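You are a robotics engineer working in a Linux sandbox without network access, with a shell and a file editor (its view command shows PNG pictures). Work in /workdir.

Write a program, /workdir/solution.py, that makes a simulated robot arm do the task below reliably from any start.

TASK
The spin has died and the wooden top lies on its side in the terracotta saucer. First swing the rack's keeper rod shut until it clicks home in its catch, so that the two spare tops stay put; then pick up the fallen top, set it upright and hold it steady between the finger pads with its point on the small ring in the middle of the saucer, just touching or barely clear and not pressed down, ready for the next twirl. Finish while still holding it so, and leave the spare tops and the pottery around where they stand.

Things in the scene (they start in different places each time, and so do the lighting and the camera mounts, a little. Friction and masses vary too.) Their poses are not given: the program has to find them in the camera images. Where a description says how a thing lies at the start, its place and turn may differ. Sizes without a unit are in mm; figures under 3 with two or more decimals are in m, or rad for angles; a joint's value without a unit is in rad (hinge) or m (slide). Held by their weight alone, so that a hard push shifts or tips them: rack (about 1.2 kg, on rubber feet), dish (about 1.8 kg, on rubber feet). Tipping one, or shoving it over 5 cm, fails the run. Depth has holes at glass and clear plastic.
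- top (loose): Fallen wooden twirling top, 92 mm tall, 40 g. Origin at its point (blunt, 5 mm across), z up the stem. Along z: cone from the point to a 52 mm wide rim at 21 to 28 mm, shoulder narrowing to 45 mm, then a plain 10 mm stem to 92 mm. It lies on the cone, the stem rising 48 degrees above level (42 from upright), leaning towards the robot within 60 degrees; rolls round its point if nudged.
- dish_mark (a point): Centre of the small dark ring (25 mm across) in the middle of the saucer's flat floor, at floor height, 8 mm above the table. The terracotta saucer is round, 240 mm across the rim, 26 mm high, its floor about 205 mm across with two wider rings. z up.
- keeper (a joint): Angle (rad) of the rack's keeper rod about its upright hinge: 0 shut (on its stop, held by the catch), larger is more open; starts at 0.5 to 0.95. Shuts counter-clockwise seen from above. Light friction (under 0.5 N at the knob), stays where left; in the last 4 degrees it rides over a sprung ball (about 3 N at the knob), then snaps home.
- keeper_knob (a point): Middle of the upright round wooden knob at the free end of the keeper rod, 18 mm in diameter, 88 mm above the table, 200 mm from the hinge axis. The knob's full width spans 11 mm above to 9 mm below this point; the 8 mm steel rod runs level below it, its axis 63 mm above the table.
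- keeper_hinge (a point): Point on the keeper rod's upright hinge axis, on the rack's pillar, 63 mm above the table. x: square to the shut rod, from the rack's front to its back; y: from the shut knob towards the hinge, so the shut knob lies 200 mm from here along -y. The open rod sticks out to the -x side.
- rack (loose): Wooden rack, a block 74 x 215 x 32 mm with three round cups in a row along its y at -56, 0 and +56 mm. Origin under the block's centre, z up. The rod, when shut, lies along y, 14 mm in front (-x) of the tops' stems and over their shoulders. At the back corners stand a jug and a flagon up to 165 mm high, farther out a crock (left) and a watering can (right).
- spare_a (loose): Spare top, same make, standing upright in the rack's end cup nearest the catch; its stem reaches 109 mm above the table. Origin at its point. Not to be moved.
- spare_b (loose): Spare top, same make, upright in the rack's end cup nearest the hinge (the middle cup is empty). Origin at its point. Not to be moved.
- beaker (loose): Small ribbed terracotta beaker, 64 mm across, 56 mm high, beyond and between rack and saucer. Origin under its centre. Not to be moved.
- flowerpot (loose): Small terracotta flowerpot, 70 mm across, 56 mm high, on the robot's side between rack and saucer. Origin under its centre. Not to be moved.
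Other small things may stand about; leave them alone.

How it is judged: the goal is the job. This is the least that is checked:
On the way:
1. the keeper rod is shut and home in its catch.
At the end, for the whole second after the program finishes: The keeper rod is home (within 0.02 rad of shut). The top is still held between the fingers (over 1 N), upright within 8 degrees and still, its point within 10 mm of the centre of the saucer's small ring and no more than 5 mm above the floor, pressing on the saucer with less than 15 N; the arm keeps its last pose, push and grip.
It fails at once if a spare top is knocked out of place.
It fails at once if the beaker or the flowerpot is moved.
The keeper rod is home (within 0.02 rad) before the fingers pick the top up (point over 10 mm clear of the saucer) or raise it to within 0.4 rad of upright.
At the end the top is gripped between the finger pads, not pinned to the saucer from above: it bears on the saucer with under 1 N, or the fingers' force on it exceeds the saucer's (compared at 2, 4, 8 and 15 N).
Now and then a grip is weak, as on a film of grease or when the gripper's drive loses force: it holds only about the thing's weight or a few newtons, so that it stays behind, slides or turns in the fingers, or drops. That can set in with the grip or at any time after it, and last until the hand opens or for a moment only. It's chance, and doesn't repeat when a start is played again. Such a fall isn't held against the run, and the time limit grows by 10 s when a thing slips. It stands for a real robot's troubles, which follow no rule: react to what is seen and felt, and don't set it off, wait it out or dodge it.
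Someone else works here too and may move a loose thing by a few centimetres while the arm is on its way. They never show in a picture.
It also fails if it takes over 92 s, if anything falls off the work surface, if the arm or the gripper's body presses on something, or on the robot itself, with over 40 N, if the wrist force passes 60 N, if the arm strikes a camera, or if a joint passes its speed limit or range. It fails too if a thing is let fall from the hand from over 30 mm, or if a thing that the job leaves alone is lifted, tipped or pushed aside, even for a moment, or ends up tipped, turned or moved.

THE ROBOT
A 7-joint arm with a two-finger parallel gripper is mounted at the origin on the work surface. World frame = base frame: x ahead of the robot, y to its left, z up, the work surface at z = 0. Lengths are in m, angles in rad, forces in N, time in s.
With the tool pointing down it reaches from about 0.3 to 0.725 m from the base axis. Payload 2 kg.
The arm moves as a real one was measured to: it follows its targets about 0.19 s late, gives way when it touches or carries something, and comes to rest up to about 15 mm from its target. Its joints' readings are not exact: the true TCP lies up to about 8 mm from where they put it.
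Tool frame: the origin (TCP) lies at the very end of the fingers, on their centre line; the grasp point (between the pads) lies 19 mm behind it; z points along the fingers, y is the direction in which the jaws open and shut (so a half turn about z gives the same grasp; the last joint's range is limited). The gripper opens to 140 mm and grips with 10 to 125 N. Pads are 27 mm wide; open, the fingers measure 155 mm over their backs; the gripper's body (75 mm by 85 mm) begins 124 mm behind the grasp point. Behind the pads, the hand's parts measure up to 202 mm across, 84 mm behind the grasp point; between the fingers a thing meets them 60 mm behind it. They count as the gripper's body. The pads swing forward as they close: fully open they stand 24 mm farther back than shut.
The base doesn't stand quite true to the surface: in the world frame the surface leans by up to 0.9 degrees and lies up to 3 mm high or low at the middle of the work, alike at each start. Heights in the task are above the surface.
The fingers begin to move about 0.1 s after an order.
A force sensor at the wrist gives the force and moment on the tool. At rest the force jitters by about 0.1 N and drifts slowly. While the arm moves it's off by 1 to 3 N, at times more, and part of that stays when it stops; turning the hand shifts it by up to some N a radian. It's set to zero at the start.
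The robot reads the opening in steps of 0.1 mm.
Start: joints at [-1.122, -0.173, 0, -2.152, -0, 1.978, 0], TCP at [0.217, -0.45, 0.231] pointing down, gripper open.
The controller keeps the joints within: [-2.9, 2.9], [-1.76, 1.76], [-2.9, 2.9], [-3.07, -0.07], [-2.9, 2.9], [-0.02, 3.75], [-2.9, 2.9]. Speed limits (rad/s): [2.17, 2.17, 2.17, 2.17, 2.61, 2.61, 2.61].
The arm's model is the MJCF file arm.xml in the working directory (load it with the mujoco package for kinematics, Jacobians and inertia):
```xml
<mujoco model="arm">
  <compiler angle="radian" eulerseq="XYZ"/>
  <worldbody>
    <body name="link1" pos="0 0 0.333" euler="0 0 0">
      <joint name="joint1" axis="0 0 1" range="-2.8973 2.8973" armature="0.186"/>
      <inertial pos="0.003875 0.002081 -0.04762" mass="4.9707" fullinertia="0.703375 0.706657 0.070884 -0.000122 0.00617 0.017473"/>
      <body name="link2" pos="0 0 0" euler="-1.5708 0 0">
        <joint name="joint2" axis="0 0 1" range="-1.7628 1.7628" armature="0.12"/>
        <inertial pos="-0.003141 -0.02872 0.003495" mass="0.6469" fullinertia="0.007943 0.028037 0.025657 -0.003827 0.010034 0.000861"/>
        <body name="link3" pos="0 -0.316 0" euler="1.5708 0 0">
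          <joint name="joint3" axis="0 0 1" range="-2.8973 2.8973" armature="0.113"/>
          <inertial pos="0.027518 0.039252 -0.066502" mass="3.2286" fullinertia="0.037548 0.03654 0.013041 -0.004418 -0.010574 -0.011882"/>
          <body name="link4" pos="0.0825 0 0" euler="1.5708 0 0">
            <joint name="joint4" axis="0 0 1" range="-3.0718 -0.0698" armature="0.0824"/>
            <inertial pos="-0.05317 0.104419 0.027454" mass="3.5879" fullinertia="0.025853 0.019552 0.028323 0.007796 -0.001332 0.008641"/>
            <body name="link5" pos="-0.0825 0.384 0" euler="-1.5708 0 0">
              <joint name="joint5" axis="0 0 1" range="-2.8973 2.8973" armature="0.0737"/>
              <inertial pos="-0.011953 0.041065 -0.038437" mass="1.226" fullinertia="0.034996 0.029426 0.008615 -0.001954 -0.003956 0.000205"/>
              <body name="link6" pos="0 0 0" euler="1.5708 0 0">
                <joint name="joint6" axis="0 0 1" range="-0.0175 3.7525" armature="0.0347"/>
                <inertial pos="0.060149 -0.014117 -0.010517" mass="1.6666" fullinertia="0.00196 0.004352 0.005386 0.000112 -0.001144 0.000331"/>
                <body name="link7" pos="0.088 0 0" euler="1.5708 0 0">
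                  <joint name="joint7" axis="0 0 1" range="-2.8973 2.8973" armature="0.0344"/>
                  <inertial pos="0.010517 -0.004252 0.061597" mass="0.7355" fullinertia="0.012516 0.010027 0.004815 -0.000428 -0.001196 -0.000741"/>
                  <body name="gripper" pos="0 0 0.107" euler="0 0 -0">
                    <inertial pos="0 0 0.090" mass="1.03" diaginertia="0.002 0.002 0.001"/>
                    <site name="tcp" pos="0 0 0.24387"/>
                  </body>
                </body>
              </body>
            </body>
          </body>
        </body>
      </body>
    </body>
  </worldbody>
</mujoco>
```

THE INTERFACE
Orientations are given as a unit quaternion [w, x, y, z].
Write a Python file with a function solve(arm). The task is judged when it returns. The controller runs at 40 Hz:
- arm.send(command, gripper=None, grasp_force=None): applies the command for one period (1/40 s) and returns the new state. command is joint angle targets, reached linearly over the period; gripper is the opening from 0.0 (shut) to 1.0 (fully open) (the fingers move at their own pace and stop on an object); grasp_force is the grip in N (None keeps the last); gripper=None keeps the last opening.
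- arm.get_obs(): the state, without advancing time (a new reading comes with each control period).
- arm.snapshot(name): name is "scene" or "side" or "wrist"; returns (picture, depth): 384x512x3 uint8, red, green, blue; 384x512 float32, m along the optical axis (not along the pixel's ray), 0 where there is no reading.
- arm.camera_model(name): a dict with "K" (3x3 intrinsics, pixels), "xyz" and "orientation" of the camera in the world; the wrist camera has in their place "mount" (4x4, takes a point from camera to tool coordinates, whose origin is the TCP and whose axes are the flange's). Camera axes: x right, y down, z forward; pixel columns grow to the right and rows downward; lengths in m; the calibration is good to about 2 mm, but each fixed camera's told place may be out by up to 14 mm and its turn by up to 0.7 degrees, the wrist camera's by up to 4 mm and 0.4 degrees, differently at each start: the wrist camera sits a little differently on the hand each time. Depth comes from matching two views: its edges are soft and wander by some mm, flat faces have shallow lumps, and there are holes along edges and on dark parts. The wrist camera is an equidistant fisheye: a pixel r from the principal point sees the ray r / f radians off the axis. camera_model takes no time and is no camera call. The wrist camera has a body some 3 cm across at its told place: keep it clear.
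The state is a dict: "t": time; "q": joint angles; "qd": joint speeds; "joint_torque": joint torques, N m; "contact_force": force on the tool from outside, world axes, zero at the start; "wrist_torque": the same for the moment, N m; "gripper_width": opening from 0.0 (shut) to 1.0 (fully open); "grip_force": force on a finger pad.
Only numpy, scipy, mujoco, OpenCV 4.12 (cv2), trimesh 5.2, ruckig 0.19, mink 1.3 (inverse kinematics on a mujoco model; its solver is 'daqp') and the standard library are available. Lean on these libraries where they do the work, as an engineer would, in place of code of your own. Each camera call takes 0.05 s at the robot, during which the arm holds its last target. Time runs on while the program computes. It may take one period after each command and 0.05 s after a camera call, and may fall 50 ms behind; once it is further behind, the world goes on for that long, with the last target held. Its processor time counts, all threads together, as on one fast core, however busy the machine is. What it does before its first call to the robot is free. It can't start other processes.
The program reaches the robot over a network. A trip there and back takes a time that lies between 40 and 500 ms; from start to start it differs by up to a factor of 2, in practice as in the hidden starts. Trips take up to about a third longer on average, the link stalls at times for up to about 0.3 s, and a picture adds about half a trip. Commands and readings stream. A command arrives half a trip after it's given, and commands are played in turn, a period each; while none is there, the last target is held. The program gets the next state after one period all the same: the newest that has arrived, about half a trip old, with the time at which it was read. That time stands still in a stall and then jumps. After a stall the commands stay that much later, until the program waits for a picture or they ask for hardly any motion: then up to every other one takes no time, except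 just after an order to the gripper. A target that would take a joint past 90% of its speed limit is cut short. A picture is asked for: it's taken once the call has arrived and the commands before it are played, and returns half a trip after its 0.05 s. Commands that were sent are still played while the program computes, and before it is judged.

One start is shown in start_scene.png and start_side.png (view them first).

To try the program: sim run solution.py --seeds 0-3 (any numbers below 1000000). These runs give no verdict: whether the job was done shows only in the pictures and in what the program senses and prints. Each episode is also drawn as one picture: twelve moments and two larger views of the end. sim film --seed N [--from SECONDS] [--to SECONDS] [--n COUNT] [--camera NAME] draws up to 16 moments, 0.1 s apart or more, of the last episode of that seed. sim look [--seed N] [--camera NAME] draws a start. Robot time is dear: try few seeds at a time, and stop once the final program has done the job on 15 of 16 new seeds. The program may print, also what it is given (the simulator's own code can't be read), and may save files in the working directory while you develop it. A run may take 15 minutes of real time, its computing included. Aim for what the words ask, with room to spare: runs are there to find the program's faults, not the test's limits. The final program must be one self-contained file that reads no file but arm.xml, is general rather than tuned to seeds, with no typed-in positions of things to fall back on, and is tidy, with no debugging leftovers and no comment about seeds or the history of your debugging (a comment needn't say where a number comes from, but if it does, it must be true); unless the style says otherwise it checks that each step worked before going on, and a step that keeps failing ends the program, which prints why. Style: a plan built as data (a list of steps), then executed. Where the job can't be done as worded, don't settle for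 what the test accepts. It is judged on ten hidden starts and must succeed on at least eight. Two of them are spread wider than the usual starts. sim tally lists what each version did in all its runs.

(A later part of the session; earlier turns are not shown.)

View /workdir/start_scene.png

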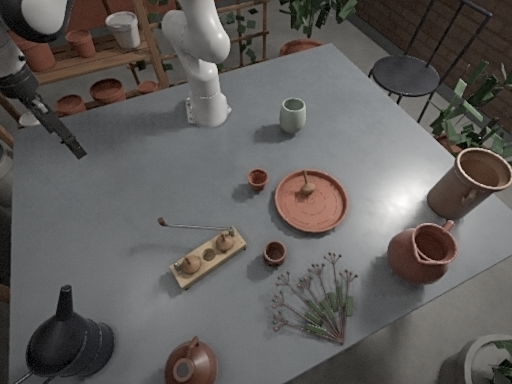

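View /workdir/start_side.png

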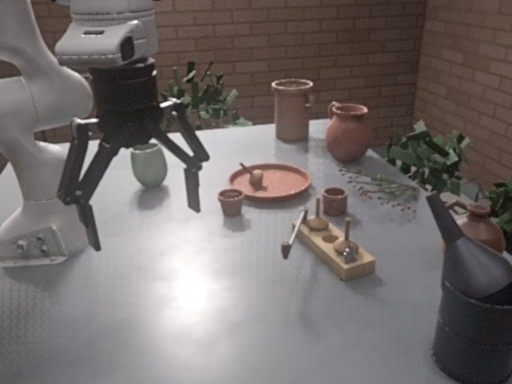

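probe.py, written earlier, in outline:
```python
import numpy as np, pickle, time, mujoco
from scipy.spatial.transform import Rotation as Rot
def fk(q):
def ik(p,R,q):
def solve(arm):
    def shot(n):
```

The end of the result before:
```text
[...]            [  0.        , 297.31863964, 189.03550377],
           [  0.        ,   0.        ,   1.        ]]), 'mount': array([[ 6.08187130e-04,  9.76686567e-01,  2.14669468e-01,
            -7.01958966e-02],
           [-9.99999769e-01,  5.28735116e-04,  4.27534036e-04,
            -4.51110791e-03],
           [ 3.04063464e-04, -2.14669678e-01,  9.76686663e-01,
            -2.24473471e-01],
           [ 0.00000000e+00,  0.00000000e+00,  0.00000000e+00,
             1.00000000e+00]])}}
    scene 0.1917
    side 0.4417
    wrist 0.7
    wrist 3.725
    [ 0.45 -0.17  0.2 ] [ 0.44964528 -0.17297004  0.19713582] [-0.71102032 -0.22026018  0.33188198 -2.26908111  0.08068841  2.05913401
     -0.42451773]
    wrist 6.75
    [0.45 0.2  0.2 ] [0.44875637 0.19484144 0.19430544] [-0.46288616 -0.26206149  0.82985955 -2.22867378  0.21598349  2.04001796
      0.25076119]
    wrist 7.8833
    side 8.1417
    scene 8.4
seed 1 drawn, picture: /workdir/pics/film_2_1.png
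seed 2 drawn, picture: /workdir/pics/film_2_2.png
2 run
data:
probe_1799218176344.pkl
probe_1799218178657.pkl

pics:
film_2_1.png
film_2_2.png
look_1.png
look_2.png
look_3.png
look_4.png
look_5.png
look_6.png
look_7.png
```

```bash
cd /workdir; cat > show.py <<'E'
import pickle,glob,cv2,numpy as np
rows=[]
for k,f in enumerate(sorted(glob.glob('data/probe*'))):
    o=pickle.load(open(f,'rb')); rows=[]
    for n,im,dp,ob in o['shots']:
        if n=='wrist' and ob['t']>1:
            c=cv2.applyColorMap(np.clip((dp-.1)/.4*255,0,255).astype('u1'),cv2.COLORMAP_TURBO); c[dp==0]=0
            rows.append(cv2.resize(np.hstack([im[...,::-1],c]),None,fx=1.5,fy=1.5,interpolation=cv2.INTER_CUBIC))
    cv2.imwrite(f'm{k}.png',np.vstack(rows))
E
python show.py
```

View /workdir/m0.png

View /workdir/m1.png

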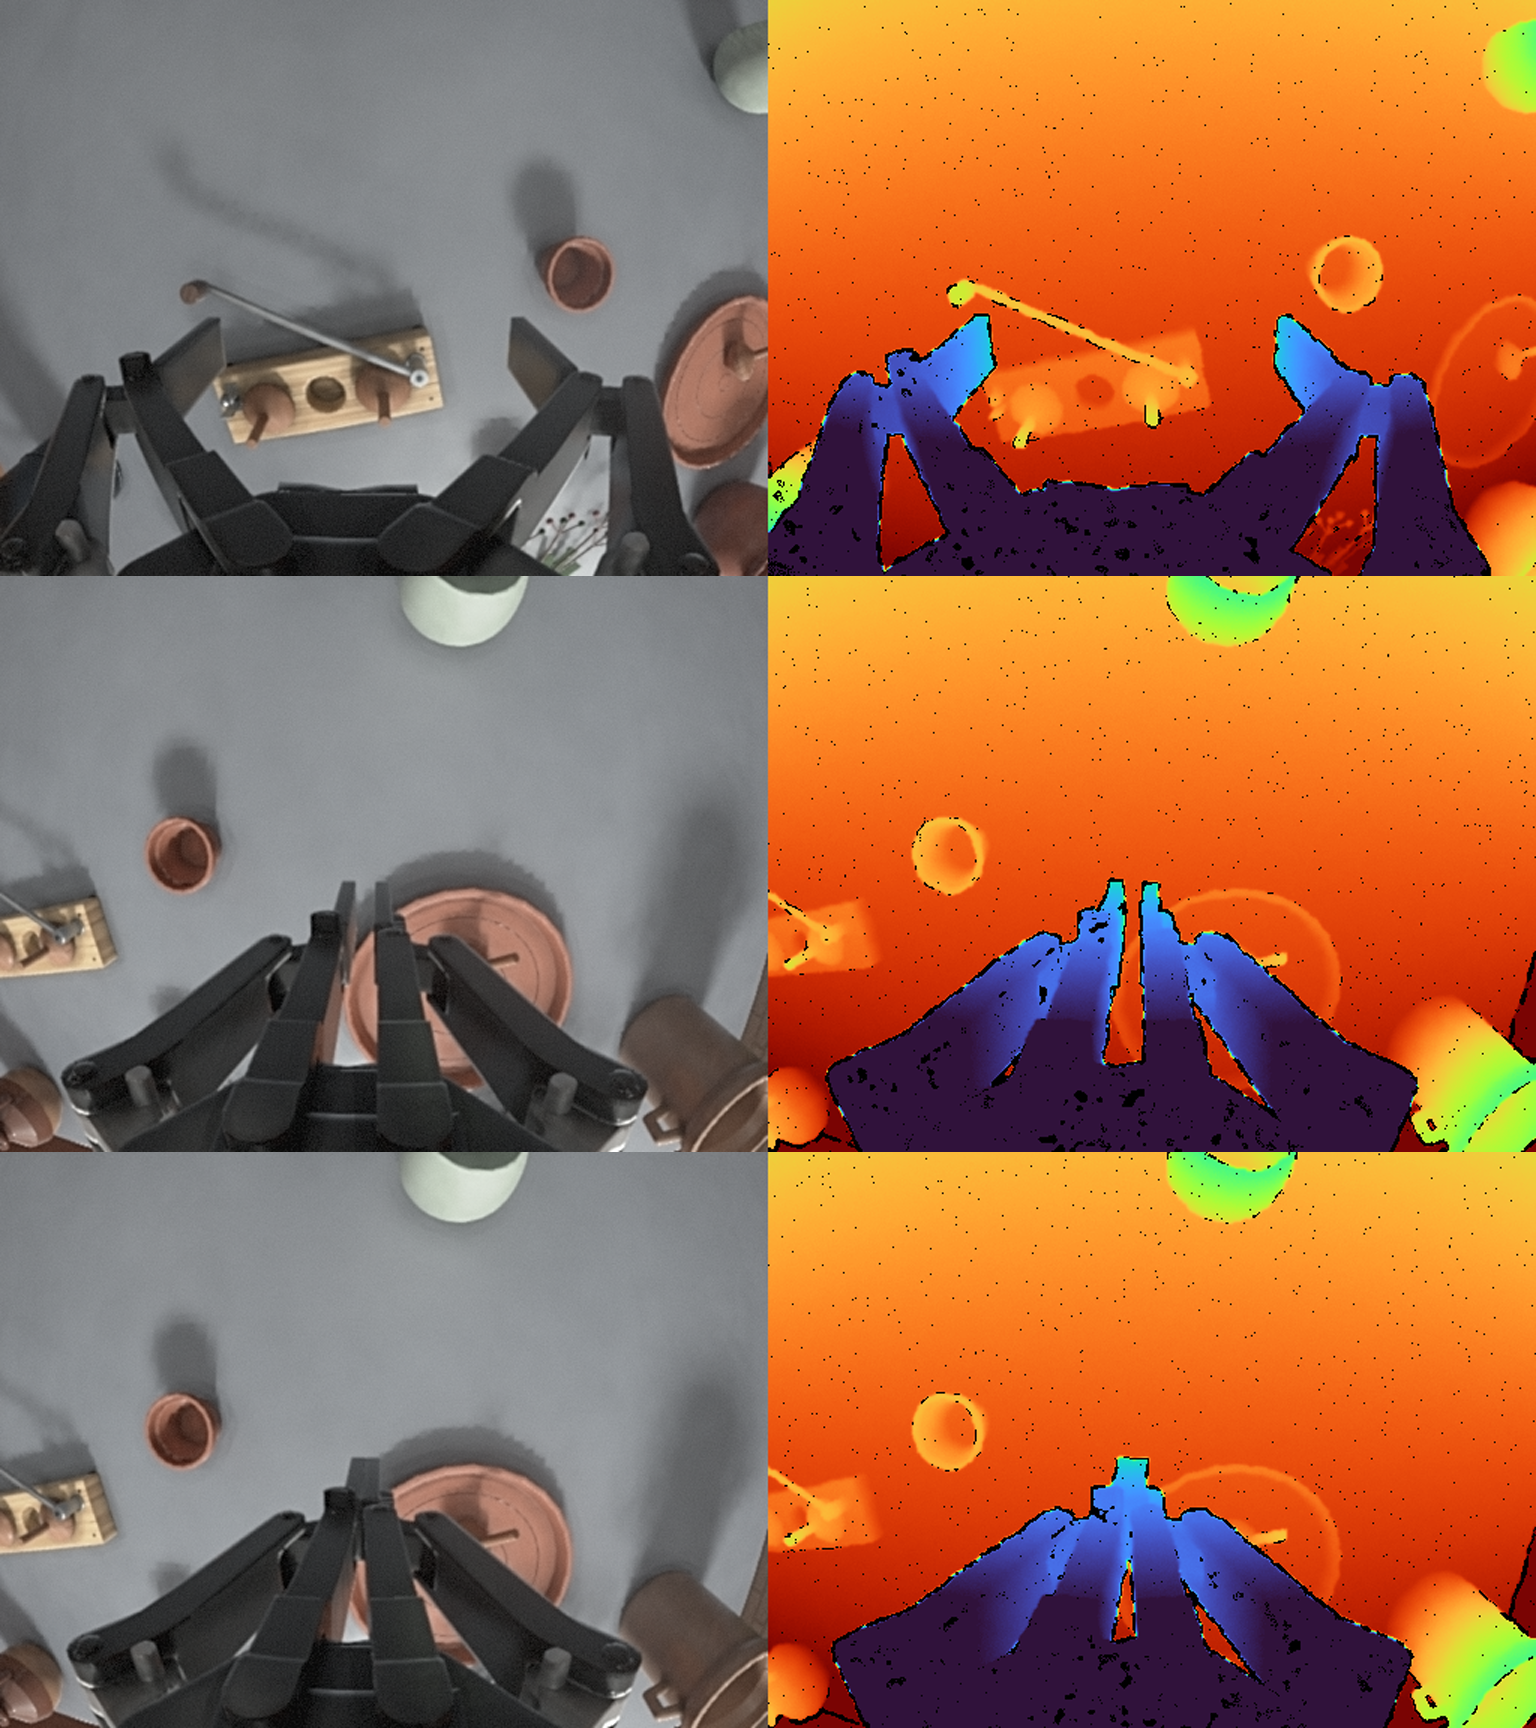

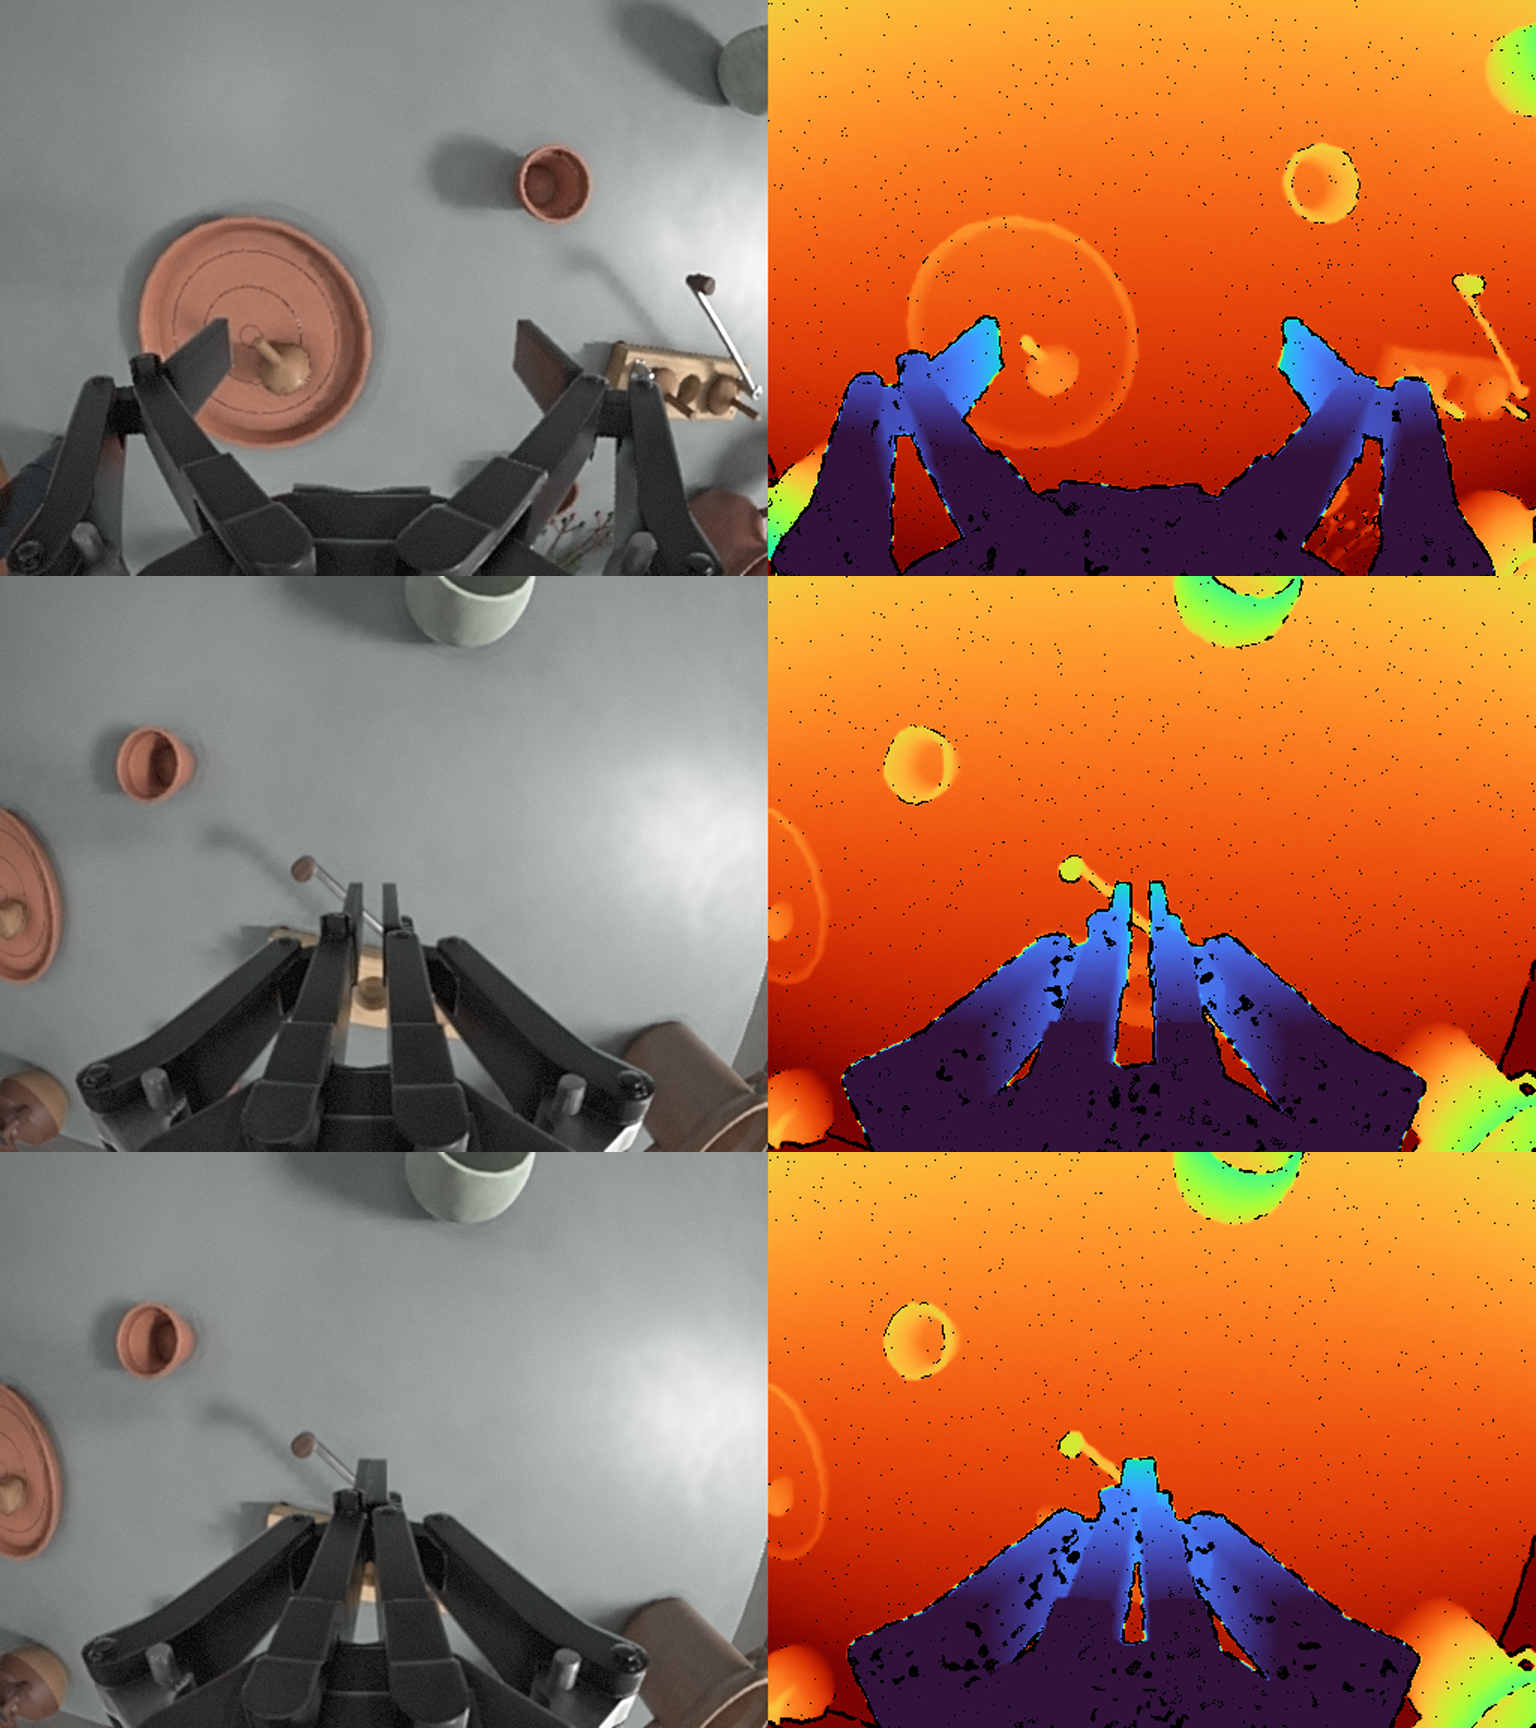

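```bash
cd /workdir; cat > an.py <<'E'
import pickle,glob,cv2,numpy as np
from probe import fk,Rot
def rays(K,fish):
    u,v=np.meshgrid(np.arange(512.),np.arange(384.)); x=(u-K[0,2])/K[0,0]; y=(v-K[1,2])/K[1,1]
    if fish:
        r=np.hypot(x,y)+1e-9; s=np.tan(r)/r; x=x*s;y=y*s
    return np.dstack([x,y,np.ones_like(x)])
def cloud(o,s,tool=False):
    n,im,dp,ob=s; c=o['cams'][n]; P=rays(c['K'],n=='wrist')*dp[...,None]
    if n=='wrist':
        P=P@c['mount'][:3,:3].T+c['mount'][:3,3]
        if tool: return P
        p,R=fk(ob['q']); return P@R.T+p
    return P@Rot.from_quat(c['orientation'],scalar_first=True).as_matrix().T+c['xyz']
if __name__=='__main__':
  rows=[]
  for f in sorted(glob.glob('data/probe*')):
    o=pickle.load(open(f,'rb')); row=[]
    for i in (0,1,3):
        s=o['shots'][i]; P=cloud(o,s); ok=(s[2]>0)&(abs(P[...,2])<.02)&(P[...,0]>.2)&(P[...,0]<.75)&(abs(P[...,1])<.45)
        Q=P[ok]; A=np.c_[Q[:,:2]-[.5,0],np.ones(len(Q))]; w=np.ones(len(Q),bool)
        for t in(.01,.005,.003,.003):
            c=np.linalg.lstsq(A[w],Q[w,2],rcond=None)[0]; w=abs(A@c-Q[:,2])<t
        print(s[0],c,np.std((A@c-Q[:,2])[w]))
        h=P[...,2]-((P[...,:2]-[.5,0])@c[:2]+c[2])
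        a=cv2.applyColorMap(np.clip((h+.01)/.12*255,0,255).astype('u1'),cv2.COLORMAP_TURBO);a[s[2]==0]=0
        b=cv2.applyColorMap(np.clip((h+.005)/.02*255,0,255).astype('u1'),cv2.COLORMAP_TURBO)
        row.append(np.vstack([a,b]))
    rows.append(np.hstack(row))
    for i in (3,4,5):
        s=o['shots'][i];P=cloud(o,s,True); ok=(s[2]>0)&(P[...,2]<.01)&(P[...,2]>-.06)&(abs(P[...,0])<.03)&(abs(P[...,1])<.1)
        print(i,s[3]['gripper_width'])
        for z in np.arange(.005,-.05,-.005):
            Q=P[ok&(abs(P[...,2]-z)<.0025)]*1000
            if len(Q)>3 and i>3: print(round(z*1000),len(Q),np.percentile(Q[:,0],[5,50,95]).round(1),np.percentile(Q[:,1],[2,50,98]).round(1))
  cv2.imwrite('m.png',np.vstack(rows))
E
python an.py
```

View /workdir/m.png

```text
scene [-0.00270827  0.00328999 -0.00473504] 0.001404620154123139
side [-0.01174558 -0.00272642 -0.00729271] 0.0013897179923897354
wrist [ 0.00510568 -0.01467571  0.0016138 ] 0.0008542005412468958
3 0.9997714285714285
4 0.06994285714285714
5 7 [-6.7 -1.1 21.4] [-9.9  8.9  9.7]
0 14 [-8.5 -2.5 24.3] [-31.7   8.8  50.6]
-5 19 [-10.3  -3.5  17.9] [-36.9   8.5  15. ]
-10 26 [-11.   -9.4  17.9] [-9.2 -4.3 39. ]
-15 35 [-11.7 -10.2   7.2] [-15.9   8.2  13.9]
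-20 36 [-11.8 -10.3  13.4] [-27.5   8.5  28.5]
-25 53 [-11.7 -10.2  10.4] [-11.8   8.3  28.4]
-30 48 [-11.6 -11.    3.8] [-6.8  8.4 14.1]
-35 83 [-11.3 -10.2  13.2] [-21.1   8.2  42. ]
-40 92 [-11.2  -9.7   9.4] [-19.9   7.9  32.6]
-45 86 [-11.   -9.9   3.9] [-15.   -3.1  24.4]
5 0.0
0 4 [-7.8 -5.9  7. ] [-10.2   3.9  10.8]
-5 10 [-9.9 -9.1  1.7] [-3.1  3.   9.4]
-10 26 [-10.5  -9.9  -0.2] [-3.2  1.7  9.2]
-15 30 [-11.  -10.   -7.8] [-3.2  3.8  9.6]
-20 30 [-10.9 -10.6  -5.5] [-2.8  4.3 10.7]
-25 38 [-11.1 -10.6  -0.3] [-9.8  3.5 11. ]
-30 49 [-11.  -10.6   9.1] [-12.5   2.9  40.9]
-35 55 [-11.  -10.6  -4.1] [-10.    1.4  10.7]
-40 60 [-11.  -10.5  -3.9] [-10.3   1.2  11.7]
-45 82 [-11.1 -10.4   6.6] [-32.2   0.1  22.7]
scene [-0.00803134  0.00764234 -0.00029127] 0.001391489318584157
side [0.00446436 0.00225284 0.00382752] 0.0013588415379653682
wrist [ 0.00320473 -0.01042053  0.00019977] 0.0008567274143195931
3 0.9997714285714285
4 0.06994285714285714
5 10 [-7.2 -4.7 14.1] [-14.3   8.5  12.7]
0 13 [-8.   5.7 26.8] [-24.2   4.8  52.4]
-5 20 [-9.3 -7.1 19.3] [-17.9  -6.6  11.7]
-10 30 [-10.   -9.2  14.8] [-18.5  -6.6  32.6]
-15 37 [-10.4  -9.5  10.6] [-19.7   4.8  18.9]
-20 53 [-10.4  -9.5  19.2] [-20.    4.7  52.6]
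-25 53 [-10.3  -9.7  11.7] [-22.9   4.4  23.3]
-30 53 [-10.2  -9.5  14.3] [-22.2   4.5  22.4]
-35 90 [-10.1  -8.3  18.9] [-20.2   4.7  51.9]
-40 72 [-10.   -9.   10.3] [-17.5  -6.9  48.9]
-45 105 [-10.   -6.2  22.2] [-38.1   4.9  31.2]
5 0.0
5 5 [-7.2 -6.4  6.9] [-8.1  4.1 14. ]
0 8 [-7.9 -7.1 15.1] [-16.8   2.8  12.8]
-5 17 [-9.  -8.7  1.8] [-9.6 -2.4  8.2]
-10 34 [-9.8 -9.  -2.5] [-9.3 -1.7  6.9]
-15 32 [-10.5  -9.3  -1.9] [-9.6  0.8  7.9]
-20 40 [-10.5  -9.6  -5.9] [-7.1 -0.   7. ]
-25 45 [-10.1  -9.7   0.5] [-8.3  0.3 18.6]
-30 58 [-10.   -9.5   1.6] [-12.9  -1.6  30.2]
-35 56 [-10.1  -9.4  -1.3] [-14.7  -1.3  15.6]
-40 72 [-10.   -9.5   6.1] [-15.2  -0.7  28.8]
-45 83 [-9.9 -9.4  0.2] [-16.6  -3.4   8.7]
```

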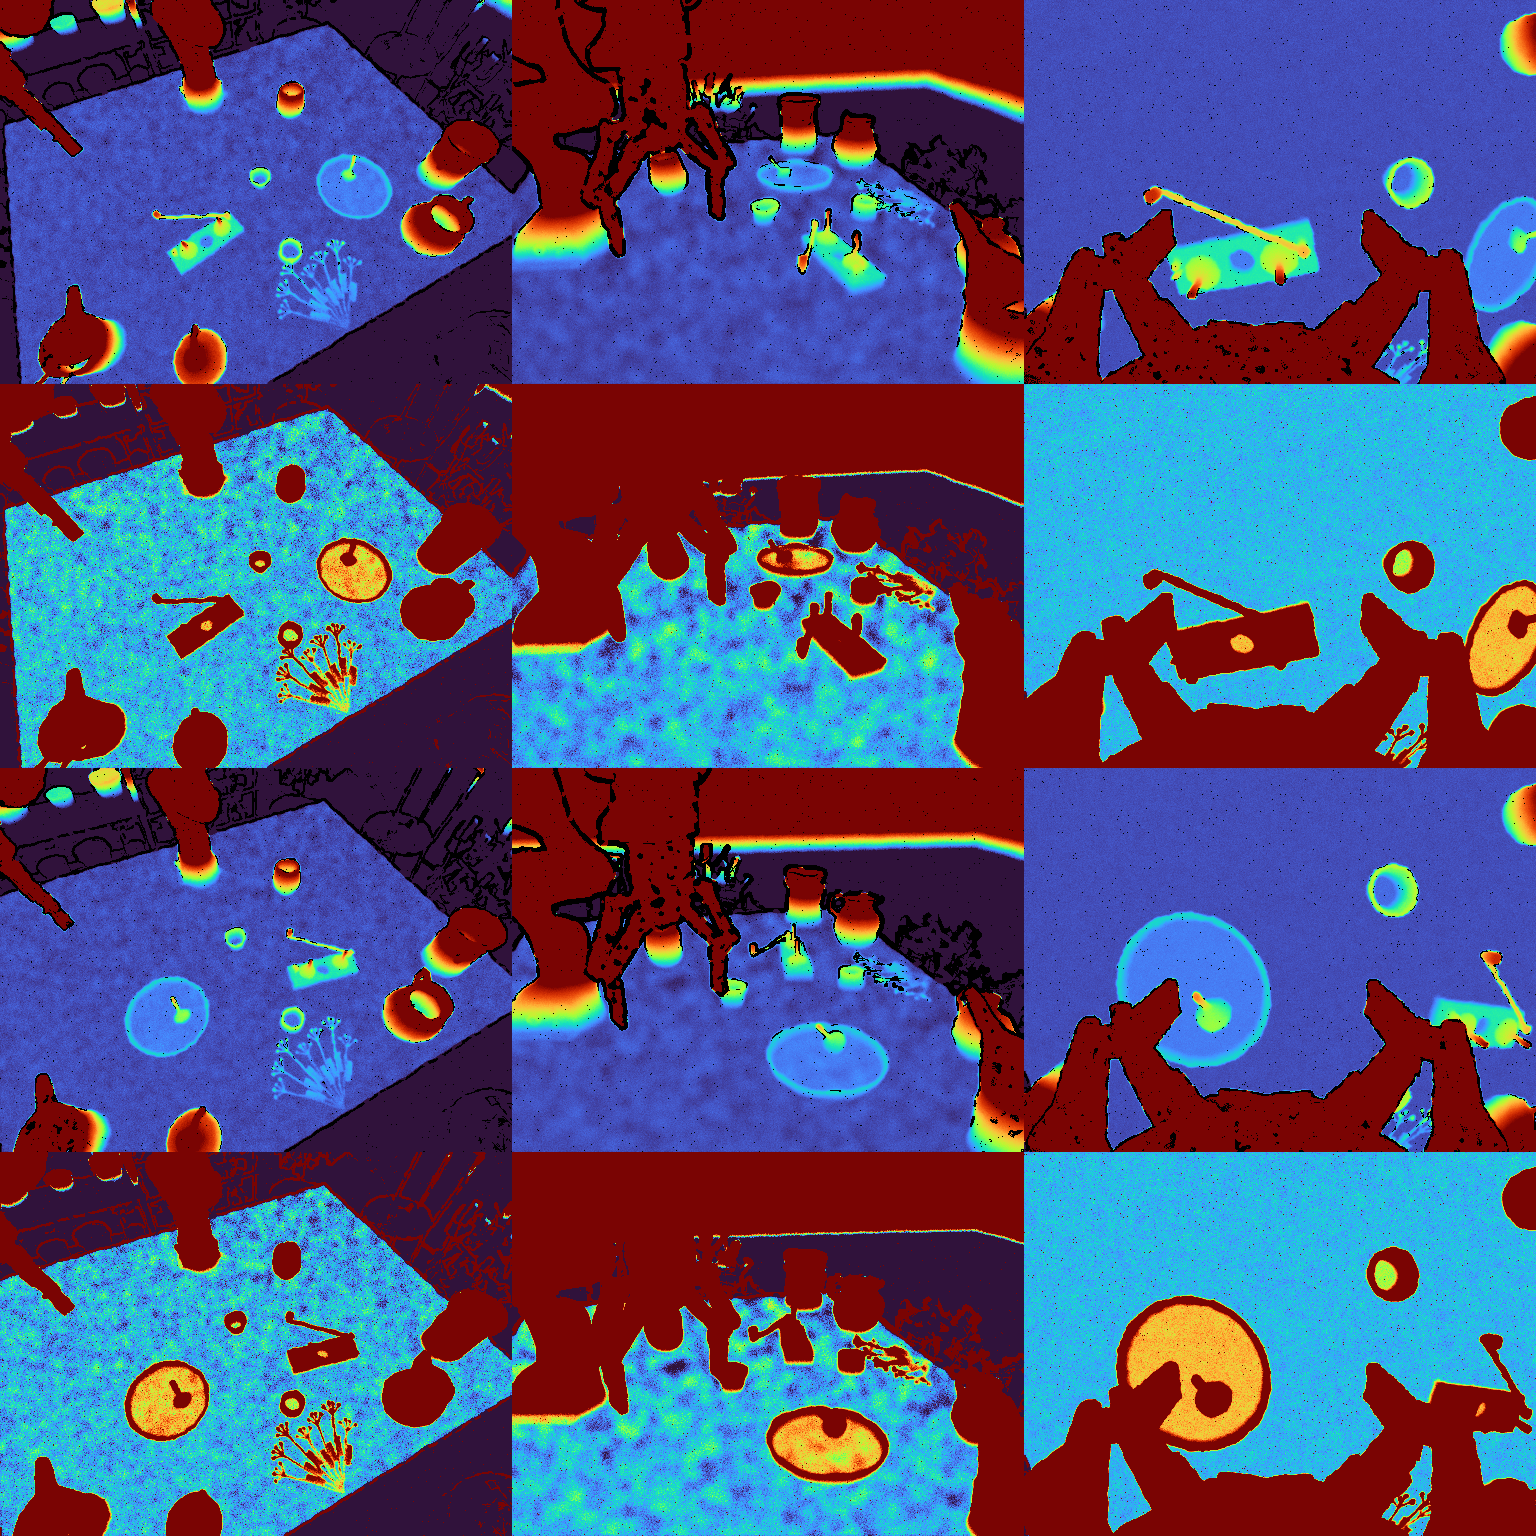

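```bash
cd /workdir; python -c "import matplotlib; print(matplotlib.__version__)"; cat > an2.py <<'E'
from an import *
np.set_printoptions(linewidth=200,suppress=True,precision=2)
fs=sorted(glob.glob('data/probe*'))
o=pickle.load(open(fs[0],'rb'))
for c,ob in o['log'][::6]:
    print(f"{ob['t']:.2f}",(c-ob['q'])*1000,ob['qd'],ob['contact_force'],round(ob['gripper_width'],3),round(ob['grip_force'],1))
ims=[]
for f in fs:
  o=pickle.load(open(f,'rb'));row=[]
  for i in (3,4,5):
    s=o['shots'][i];P=cloud(o,s,True); ok=(s[2]>0)&(P[...,2]<.02)&(P[...,2]>-.1)&(abs(P[...,0])<.04)&(abs(P[...,1])<.1)
    Q=P[ok]*1000; im=np.full((420,800,3),255,'u1')
    for g in range(-100,101,10):
        cv2.line(im,(int(300+3*g),0),(int(300+3*g),420),(200,200,200) if g else (0,0,255));cv2.line(im,(0,int(70-3*g)),(800,int(70-3*g)),(200,200,200) if g else (0,0,255))
    for g in range(-30,31,10): cv2.line(im,(700+3*g,0),(700+3*g,420),(200,255,200) if g else (0,0,255))
    for x,y,z in Q:
        im[int(70-3*z),int(300+3*y)]=0; im[int(70-3*z),min(799,int(700+3*x))]=(255,0,0)
    row.append(im)
  ims.append(np.vstack(row))
cv2.imwrite('m.png',np.hstack(ims))
E
python an2.py
```

View /workdir/m.png

```text
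0.50 [ 0.01  0.    0.01 -0.    0.01  0.01 -0.01] [-0. -0. -0. -0.  0. -0. -0.] [ 0.09 -0.02  0.12] 1.0 0.0
0.65 [ 2.41 -0.3   1.95 -0.69  0.47  0.47 -2.49] [ 0.  0.  0.  0. -0.  0. -0.] [ 0.    0.04 -0.  ] 1.0 0.0
0.80 [ 13.61  -2.52  10.99  -3.91   2.67   2.68 -14.07] [-0.    0.01 -0.    0.    0.   -0.   -0.  ] [-0.05 -0.06  0.08] 1.0 0.0
0.95 [ 35.37  -6.35  27.92 -10.72   7.33   7.34 -38.53] [ 0.04  0.    0.04 -0.   -0.   -0.   -0.  ] [-0.74 -0.25 -0.02] 1.0 0.0
1.10 [ 59.74 -11.38  46.66 -21.07  14.53  14.56 -69.34] [ 0.13  0.    0.11 -0.   -0.   -0.   -0.1 ] [-1.85 -0.53  0.05] 1.0 0.0
1.25 [ 80.87 -17.17  62.87 -32.25  23.89  23.94 -97.72] [ 0.23  0.    0.19 -0.03 -0.   -0.   -0.18] [-0.76 -0.51  0.23] 1.0 0.0
1.40 [  95.69  -23.83   74.16  -42.76   32.8    34.61 -121.6 ] [ 0.3  -0.    0.26 -0.04  0.04  0.01 -0.26] [ 0.4 -0.  -0.4] 1.0 0.0
1.55 [ 102.58  -30.8    79.12  -50.96   35.89   40.11 -136.54] [ 0.36  0.    0.3  -0.07  0.07  0.06 -0.32] [-0.27  0.26  0.34] 1.0 0.0
1.70 [ 100.46  -37.45   77.21  -55.97   36.45   40.9  -141.49] [ 0.39 -0.    0.32 -0.07  0.07  0.07 -0.36] [-0.85 -1.   -0.5 ] 1.0 0.0
1.85 [  89.41  -43.18   68.71  -57.84   35.57   39.22 -136.27] [ 0.38 -0.    0.31 -0.08  0.07  0.08 -0.37] [1.4  0.77 2.89] 1.0 0.0
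2.00 [  71.07  -45.47   54.74  -55.39   33.45   35.9  -121.63] [ 0.34 -0.03  0.27 -0.09  0.06  0.07 -0.33] [ 0.75  0.89 -0.84] 1.0 0.0
2.15 [ 48.27 -42.73  37.4  -48.59  30.33  31.82 -99.8 ] [ 0.27 -0.04  0.21 -0.09  0.05  0.05 -0.28] [ 1.01  2.5  -0.53] 1.0 0.0
2.30 [ 24.99 -37.29  19.81 -39.7   26.85  27.41 -74.68] [ 0.18 -0.04  0.14 -0.07  0.03  0.04 -0.21] [1.63 1.56 0.18] 1.0 0.0
2.45 [  6.56 -32.     6.04 -31.51  24.    23.4  -51.71] [ 0.09 -0.03  0.07 -0.04  0.01  0.02 -0.13] [0.33 0.47 0.13] 1.0 0.0
2.60 [ -1.68 -28.86   0.14 -26.67  22.71  21.   -36.84] [ 0.02 -0.01  0.01 -0.02  0.    0.01 -0.07] [0.09 1.07 0.03] 1.0 0.0
2.75 [ -2.31 -28.14  -0.22 -25.23  22.55  20.03 -29.47] [-0.   -0.   -0.   -0.   -0.    0.   -0.03] [0.2  0.37 0.13] 1.0 0.0
2.90 [ -2.31 -28.14  -0.22 -24.97  22.55  19.68 -27.22] [-0.   -0.    0.    0.   -0.   -0.   -0.01] [ 0.09  0.47 -0.09] 1.0 0.0
3.05 [ -2.31 -28.14  -0.22 -24.97  22.55  19.6  -26.61] [ 0. -0. -0.  0.  0. -0. -0.] [0.12 0.38 0.01] 1.0 0.0
3.20 [ -2.31 -28.14  -0.22 -24.96  22.55  19.58 -26.44] [-0. -0. -0. -0.  0.  0. -0.] [0.22 0.51 0.01] 1.0 0.0
3.54 [ -1.76 -28.23   0.88 -24.87  22.84  19.51 -24.88] [-0.  0. -0.  0. -0.  0.  0.] [ 0.07  0.33 -0.13] 1.0 0.0
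3.69 [  2.88 -29.    10.21 -24.1   25.37  19.04 -12.24] [-0. -0. -0. -0.  0. -0. -0.] [ 0.13  0.22 -0.35] 0.856 0.0
3.84 [ 14.55 -30.97  32.65 -22.19  30.29  18.12  19.52] [ 0.   -0.    0.03  0.    0.02  0.    0.  ] [-0.1   0.01 -0.33] 0.587 0.0
3.99 [ 31.82 -33.93  61.47 -19.    34.76  16.12  72.84] [ 0.04 -0.01  0.12 -0.    0.06  0.    0.  ] [-0.98 -0.47 -0.19] 0.32 0.0
4.14 [ 47.61 -36.36  89.66 -14.64  38.7   13.37 126.36] [ 0.11 -0.02  0.23  0.    0.08  0.01  0.25] [ 0.4  -0.38  0.58] 0.074 0.0
4.29 [ 57.7  -37.38 111.24  -9.42  43.45  10.04 160.39] [ 0.18 -0.04  0.34 -0.    0.1   0.    0.44] [ 0.74 -0.67  0.45] 0.07 0.0
4.44 [ 61.87 -36.67 123.6   -3.79  46.68   6.57 178.56] [ 0.22 -0.05  0.42  0.    0.11  0.    0.56] [ 0.16 -0.78  0.83] 0.07 0.0
4.59 [ 60.75 -34.43 125.59   1.31  47.46   3.65 181.65] [ 0.24 -0.05  0.46  0.01  0.13 -0.    0.63] [ 0.85 -0.86  1.02] 0.07 0.0
4.74 [ 54.68 -31.83 116.86   3.58  45.72   1.29 169.7 ] [ 0.24 -0.05  0.47  0.02  0.12 -0.    0.63] [1.69 0.58 0.21] 0.07 0.0
4.89 [ 44.24 -28.68  98.56   4.26  41.61  -0.6  144.43] [ 0.22 -0.05  0.43  0.02  0.11  0.    0.59] [ 0.88  0.54 -0.6 ] 0.07 0.0
5.04 [ 30.76 -24.54  73.38   4.64  35.66  -1.91 109.57] [ 0.18 -0.05  0.36  0.01  0.09 -0.    0.49] [-0.59  1.21  0.19] 0.07 0.0
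5.19 [ 16.48 -19.74  45.56   4.97  28.9   -2.61  70.99] [ 0.13 -0.04  0.26  0.01  0.06 -0.    0.35] [0.17 1.03 0.98] 0.07 0.0
5.34 [  4.44 -15.32  20.87   5.17  22.75  -2.84  36.63] [ 0.07 -0.03  0.15  0.    0.04  0.    0.21] [-0.6   0.71 -0.08] 0.07 0.0
5.49 [ -1.86 -12.77   6.21   5.19  19.09  -2.84  15.99] [ 0.02 -0.01  0.05  0.    0.02  0.    0.08] [ 0.09  0.96 -0.08] 0.07 0.0
5.64 [ -2.45 -12.45   3.13   5.18  18.12  -2.84  10.82] [-0. -0. -0. -0.  0.  0.  0.] [0.42 0.08 0.01] 0.07 0.0
5.79 [ -2.46 -12.44   3.13   5.16  18.04  -2.85  10.15] [ 0.  0. -0.  0.  0.  0.  0.] [ 0.15  0.13 -0.05] 0.07 0.0
5.94 [ -2.45 -12.44   3.14   5.17  18.01  -2.84   9.98] [ 0. -0.  0. -0.  0.  0.  0.] [0.07 0.29 0.11] 0.07 0.0
6.09 [ -2.45 -12.44   3.13   5.17  18.    -2.84   9.93] [ 0. -0. -0. -0.  0.  0. -0.] [ 0.11  0.37 -0.  ] 0.07 0.0
6.42 [ -2.45 -12.45   3.14   5.16  18.    -2.84   9.9 ] [-0. -0.  0. -0.  0.  0. -0.] [0.22 0.3  0.14] 0.07 0.0
6.58 [ -2.45 -12.45   3.13   5.16  18.    -2.84   9.9 ] [ 0. -0. -0. -0.  0.  0.  0.] [-0.08  0.32  0.21] 0.015 0.0
6.72 [ -2.45 -12.45   3.14   5.16  18.    -2.84   9.9 ] [-0. -0. -0. -0. -0.  0. -0.] [0.1  0.17 0.22] 0.0 0.0
6.88 [ -2.45 -12.44   3.14   5.16  18.    -2.84   9.9 ] [ 0. -0. -0.  0. -0.  0. -0.] [0.06 0.38 0.07] 0.0 0.0
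7.03 [ -2.44 -12.45   3.14   5.16  18.01  -2.84   9.9 ] [-0.  0.  0. -0. -0. -0.  0.] [-0.02  0.34  0.11] 0.0 0.0
7.17 [ -2.45 -12.45   3.14   5.16  18.01  -2.84   9.9 ] [ 0.  0.  0.  0. -0.  0.  0.] [0.16 0.33 0.05] 0.0 0.0
Traceback (most recent call last):
  File "<string>", line 1, in <module>
    import matplotlib; print(matplotlib.__version__)
    ^^^^^^^^^^^^^^^^^
ModuleNotFoundError: No module named 'matplotlib'
```

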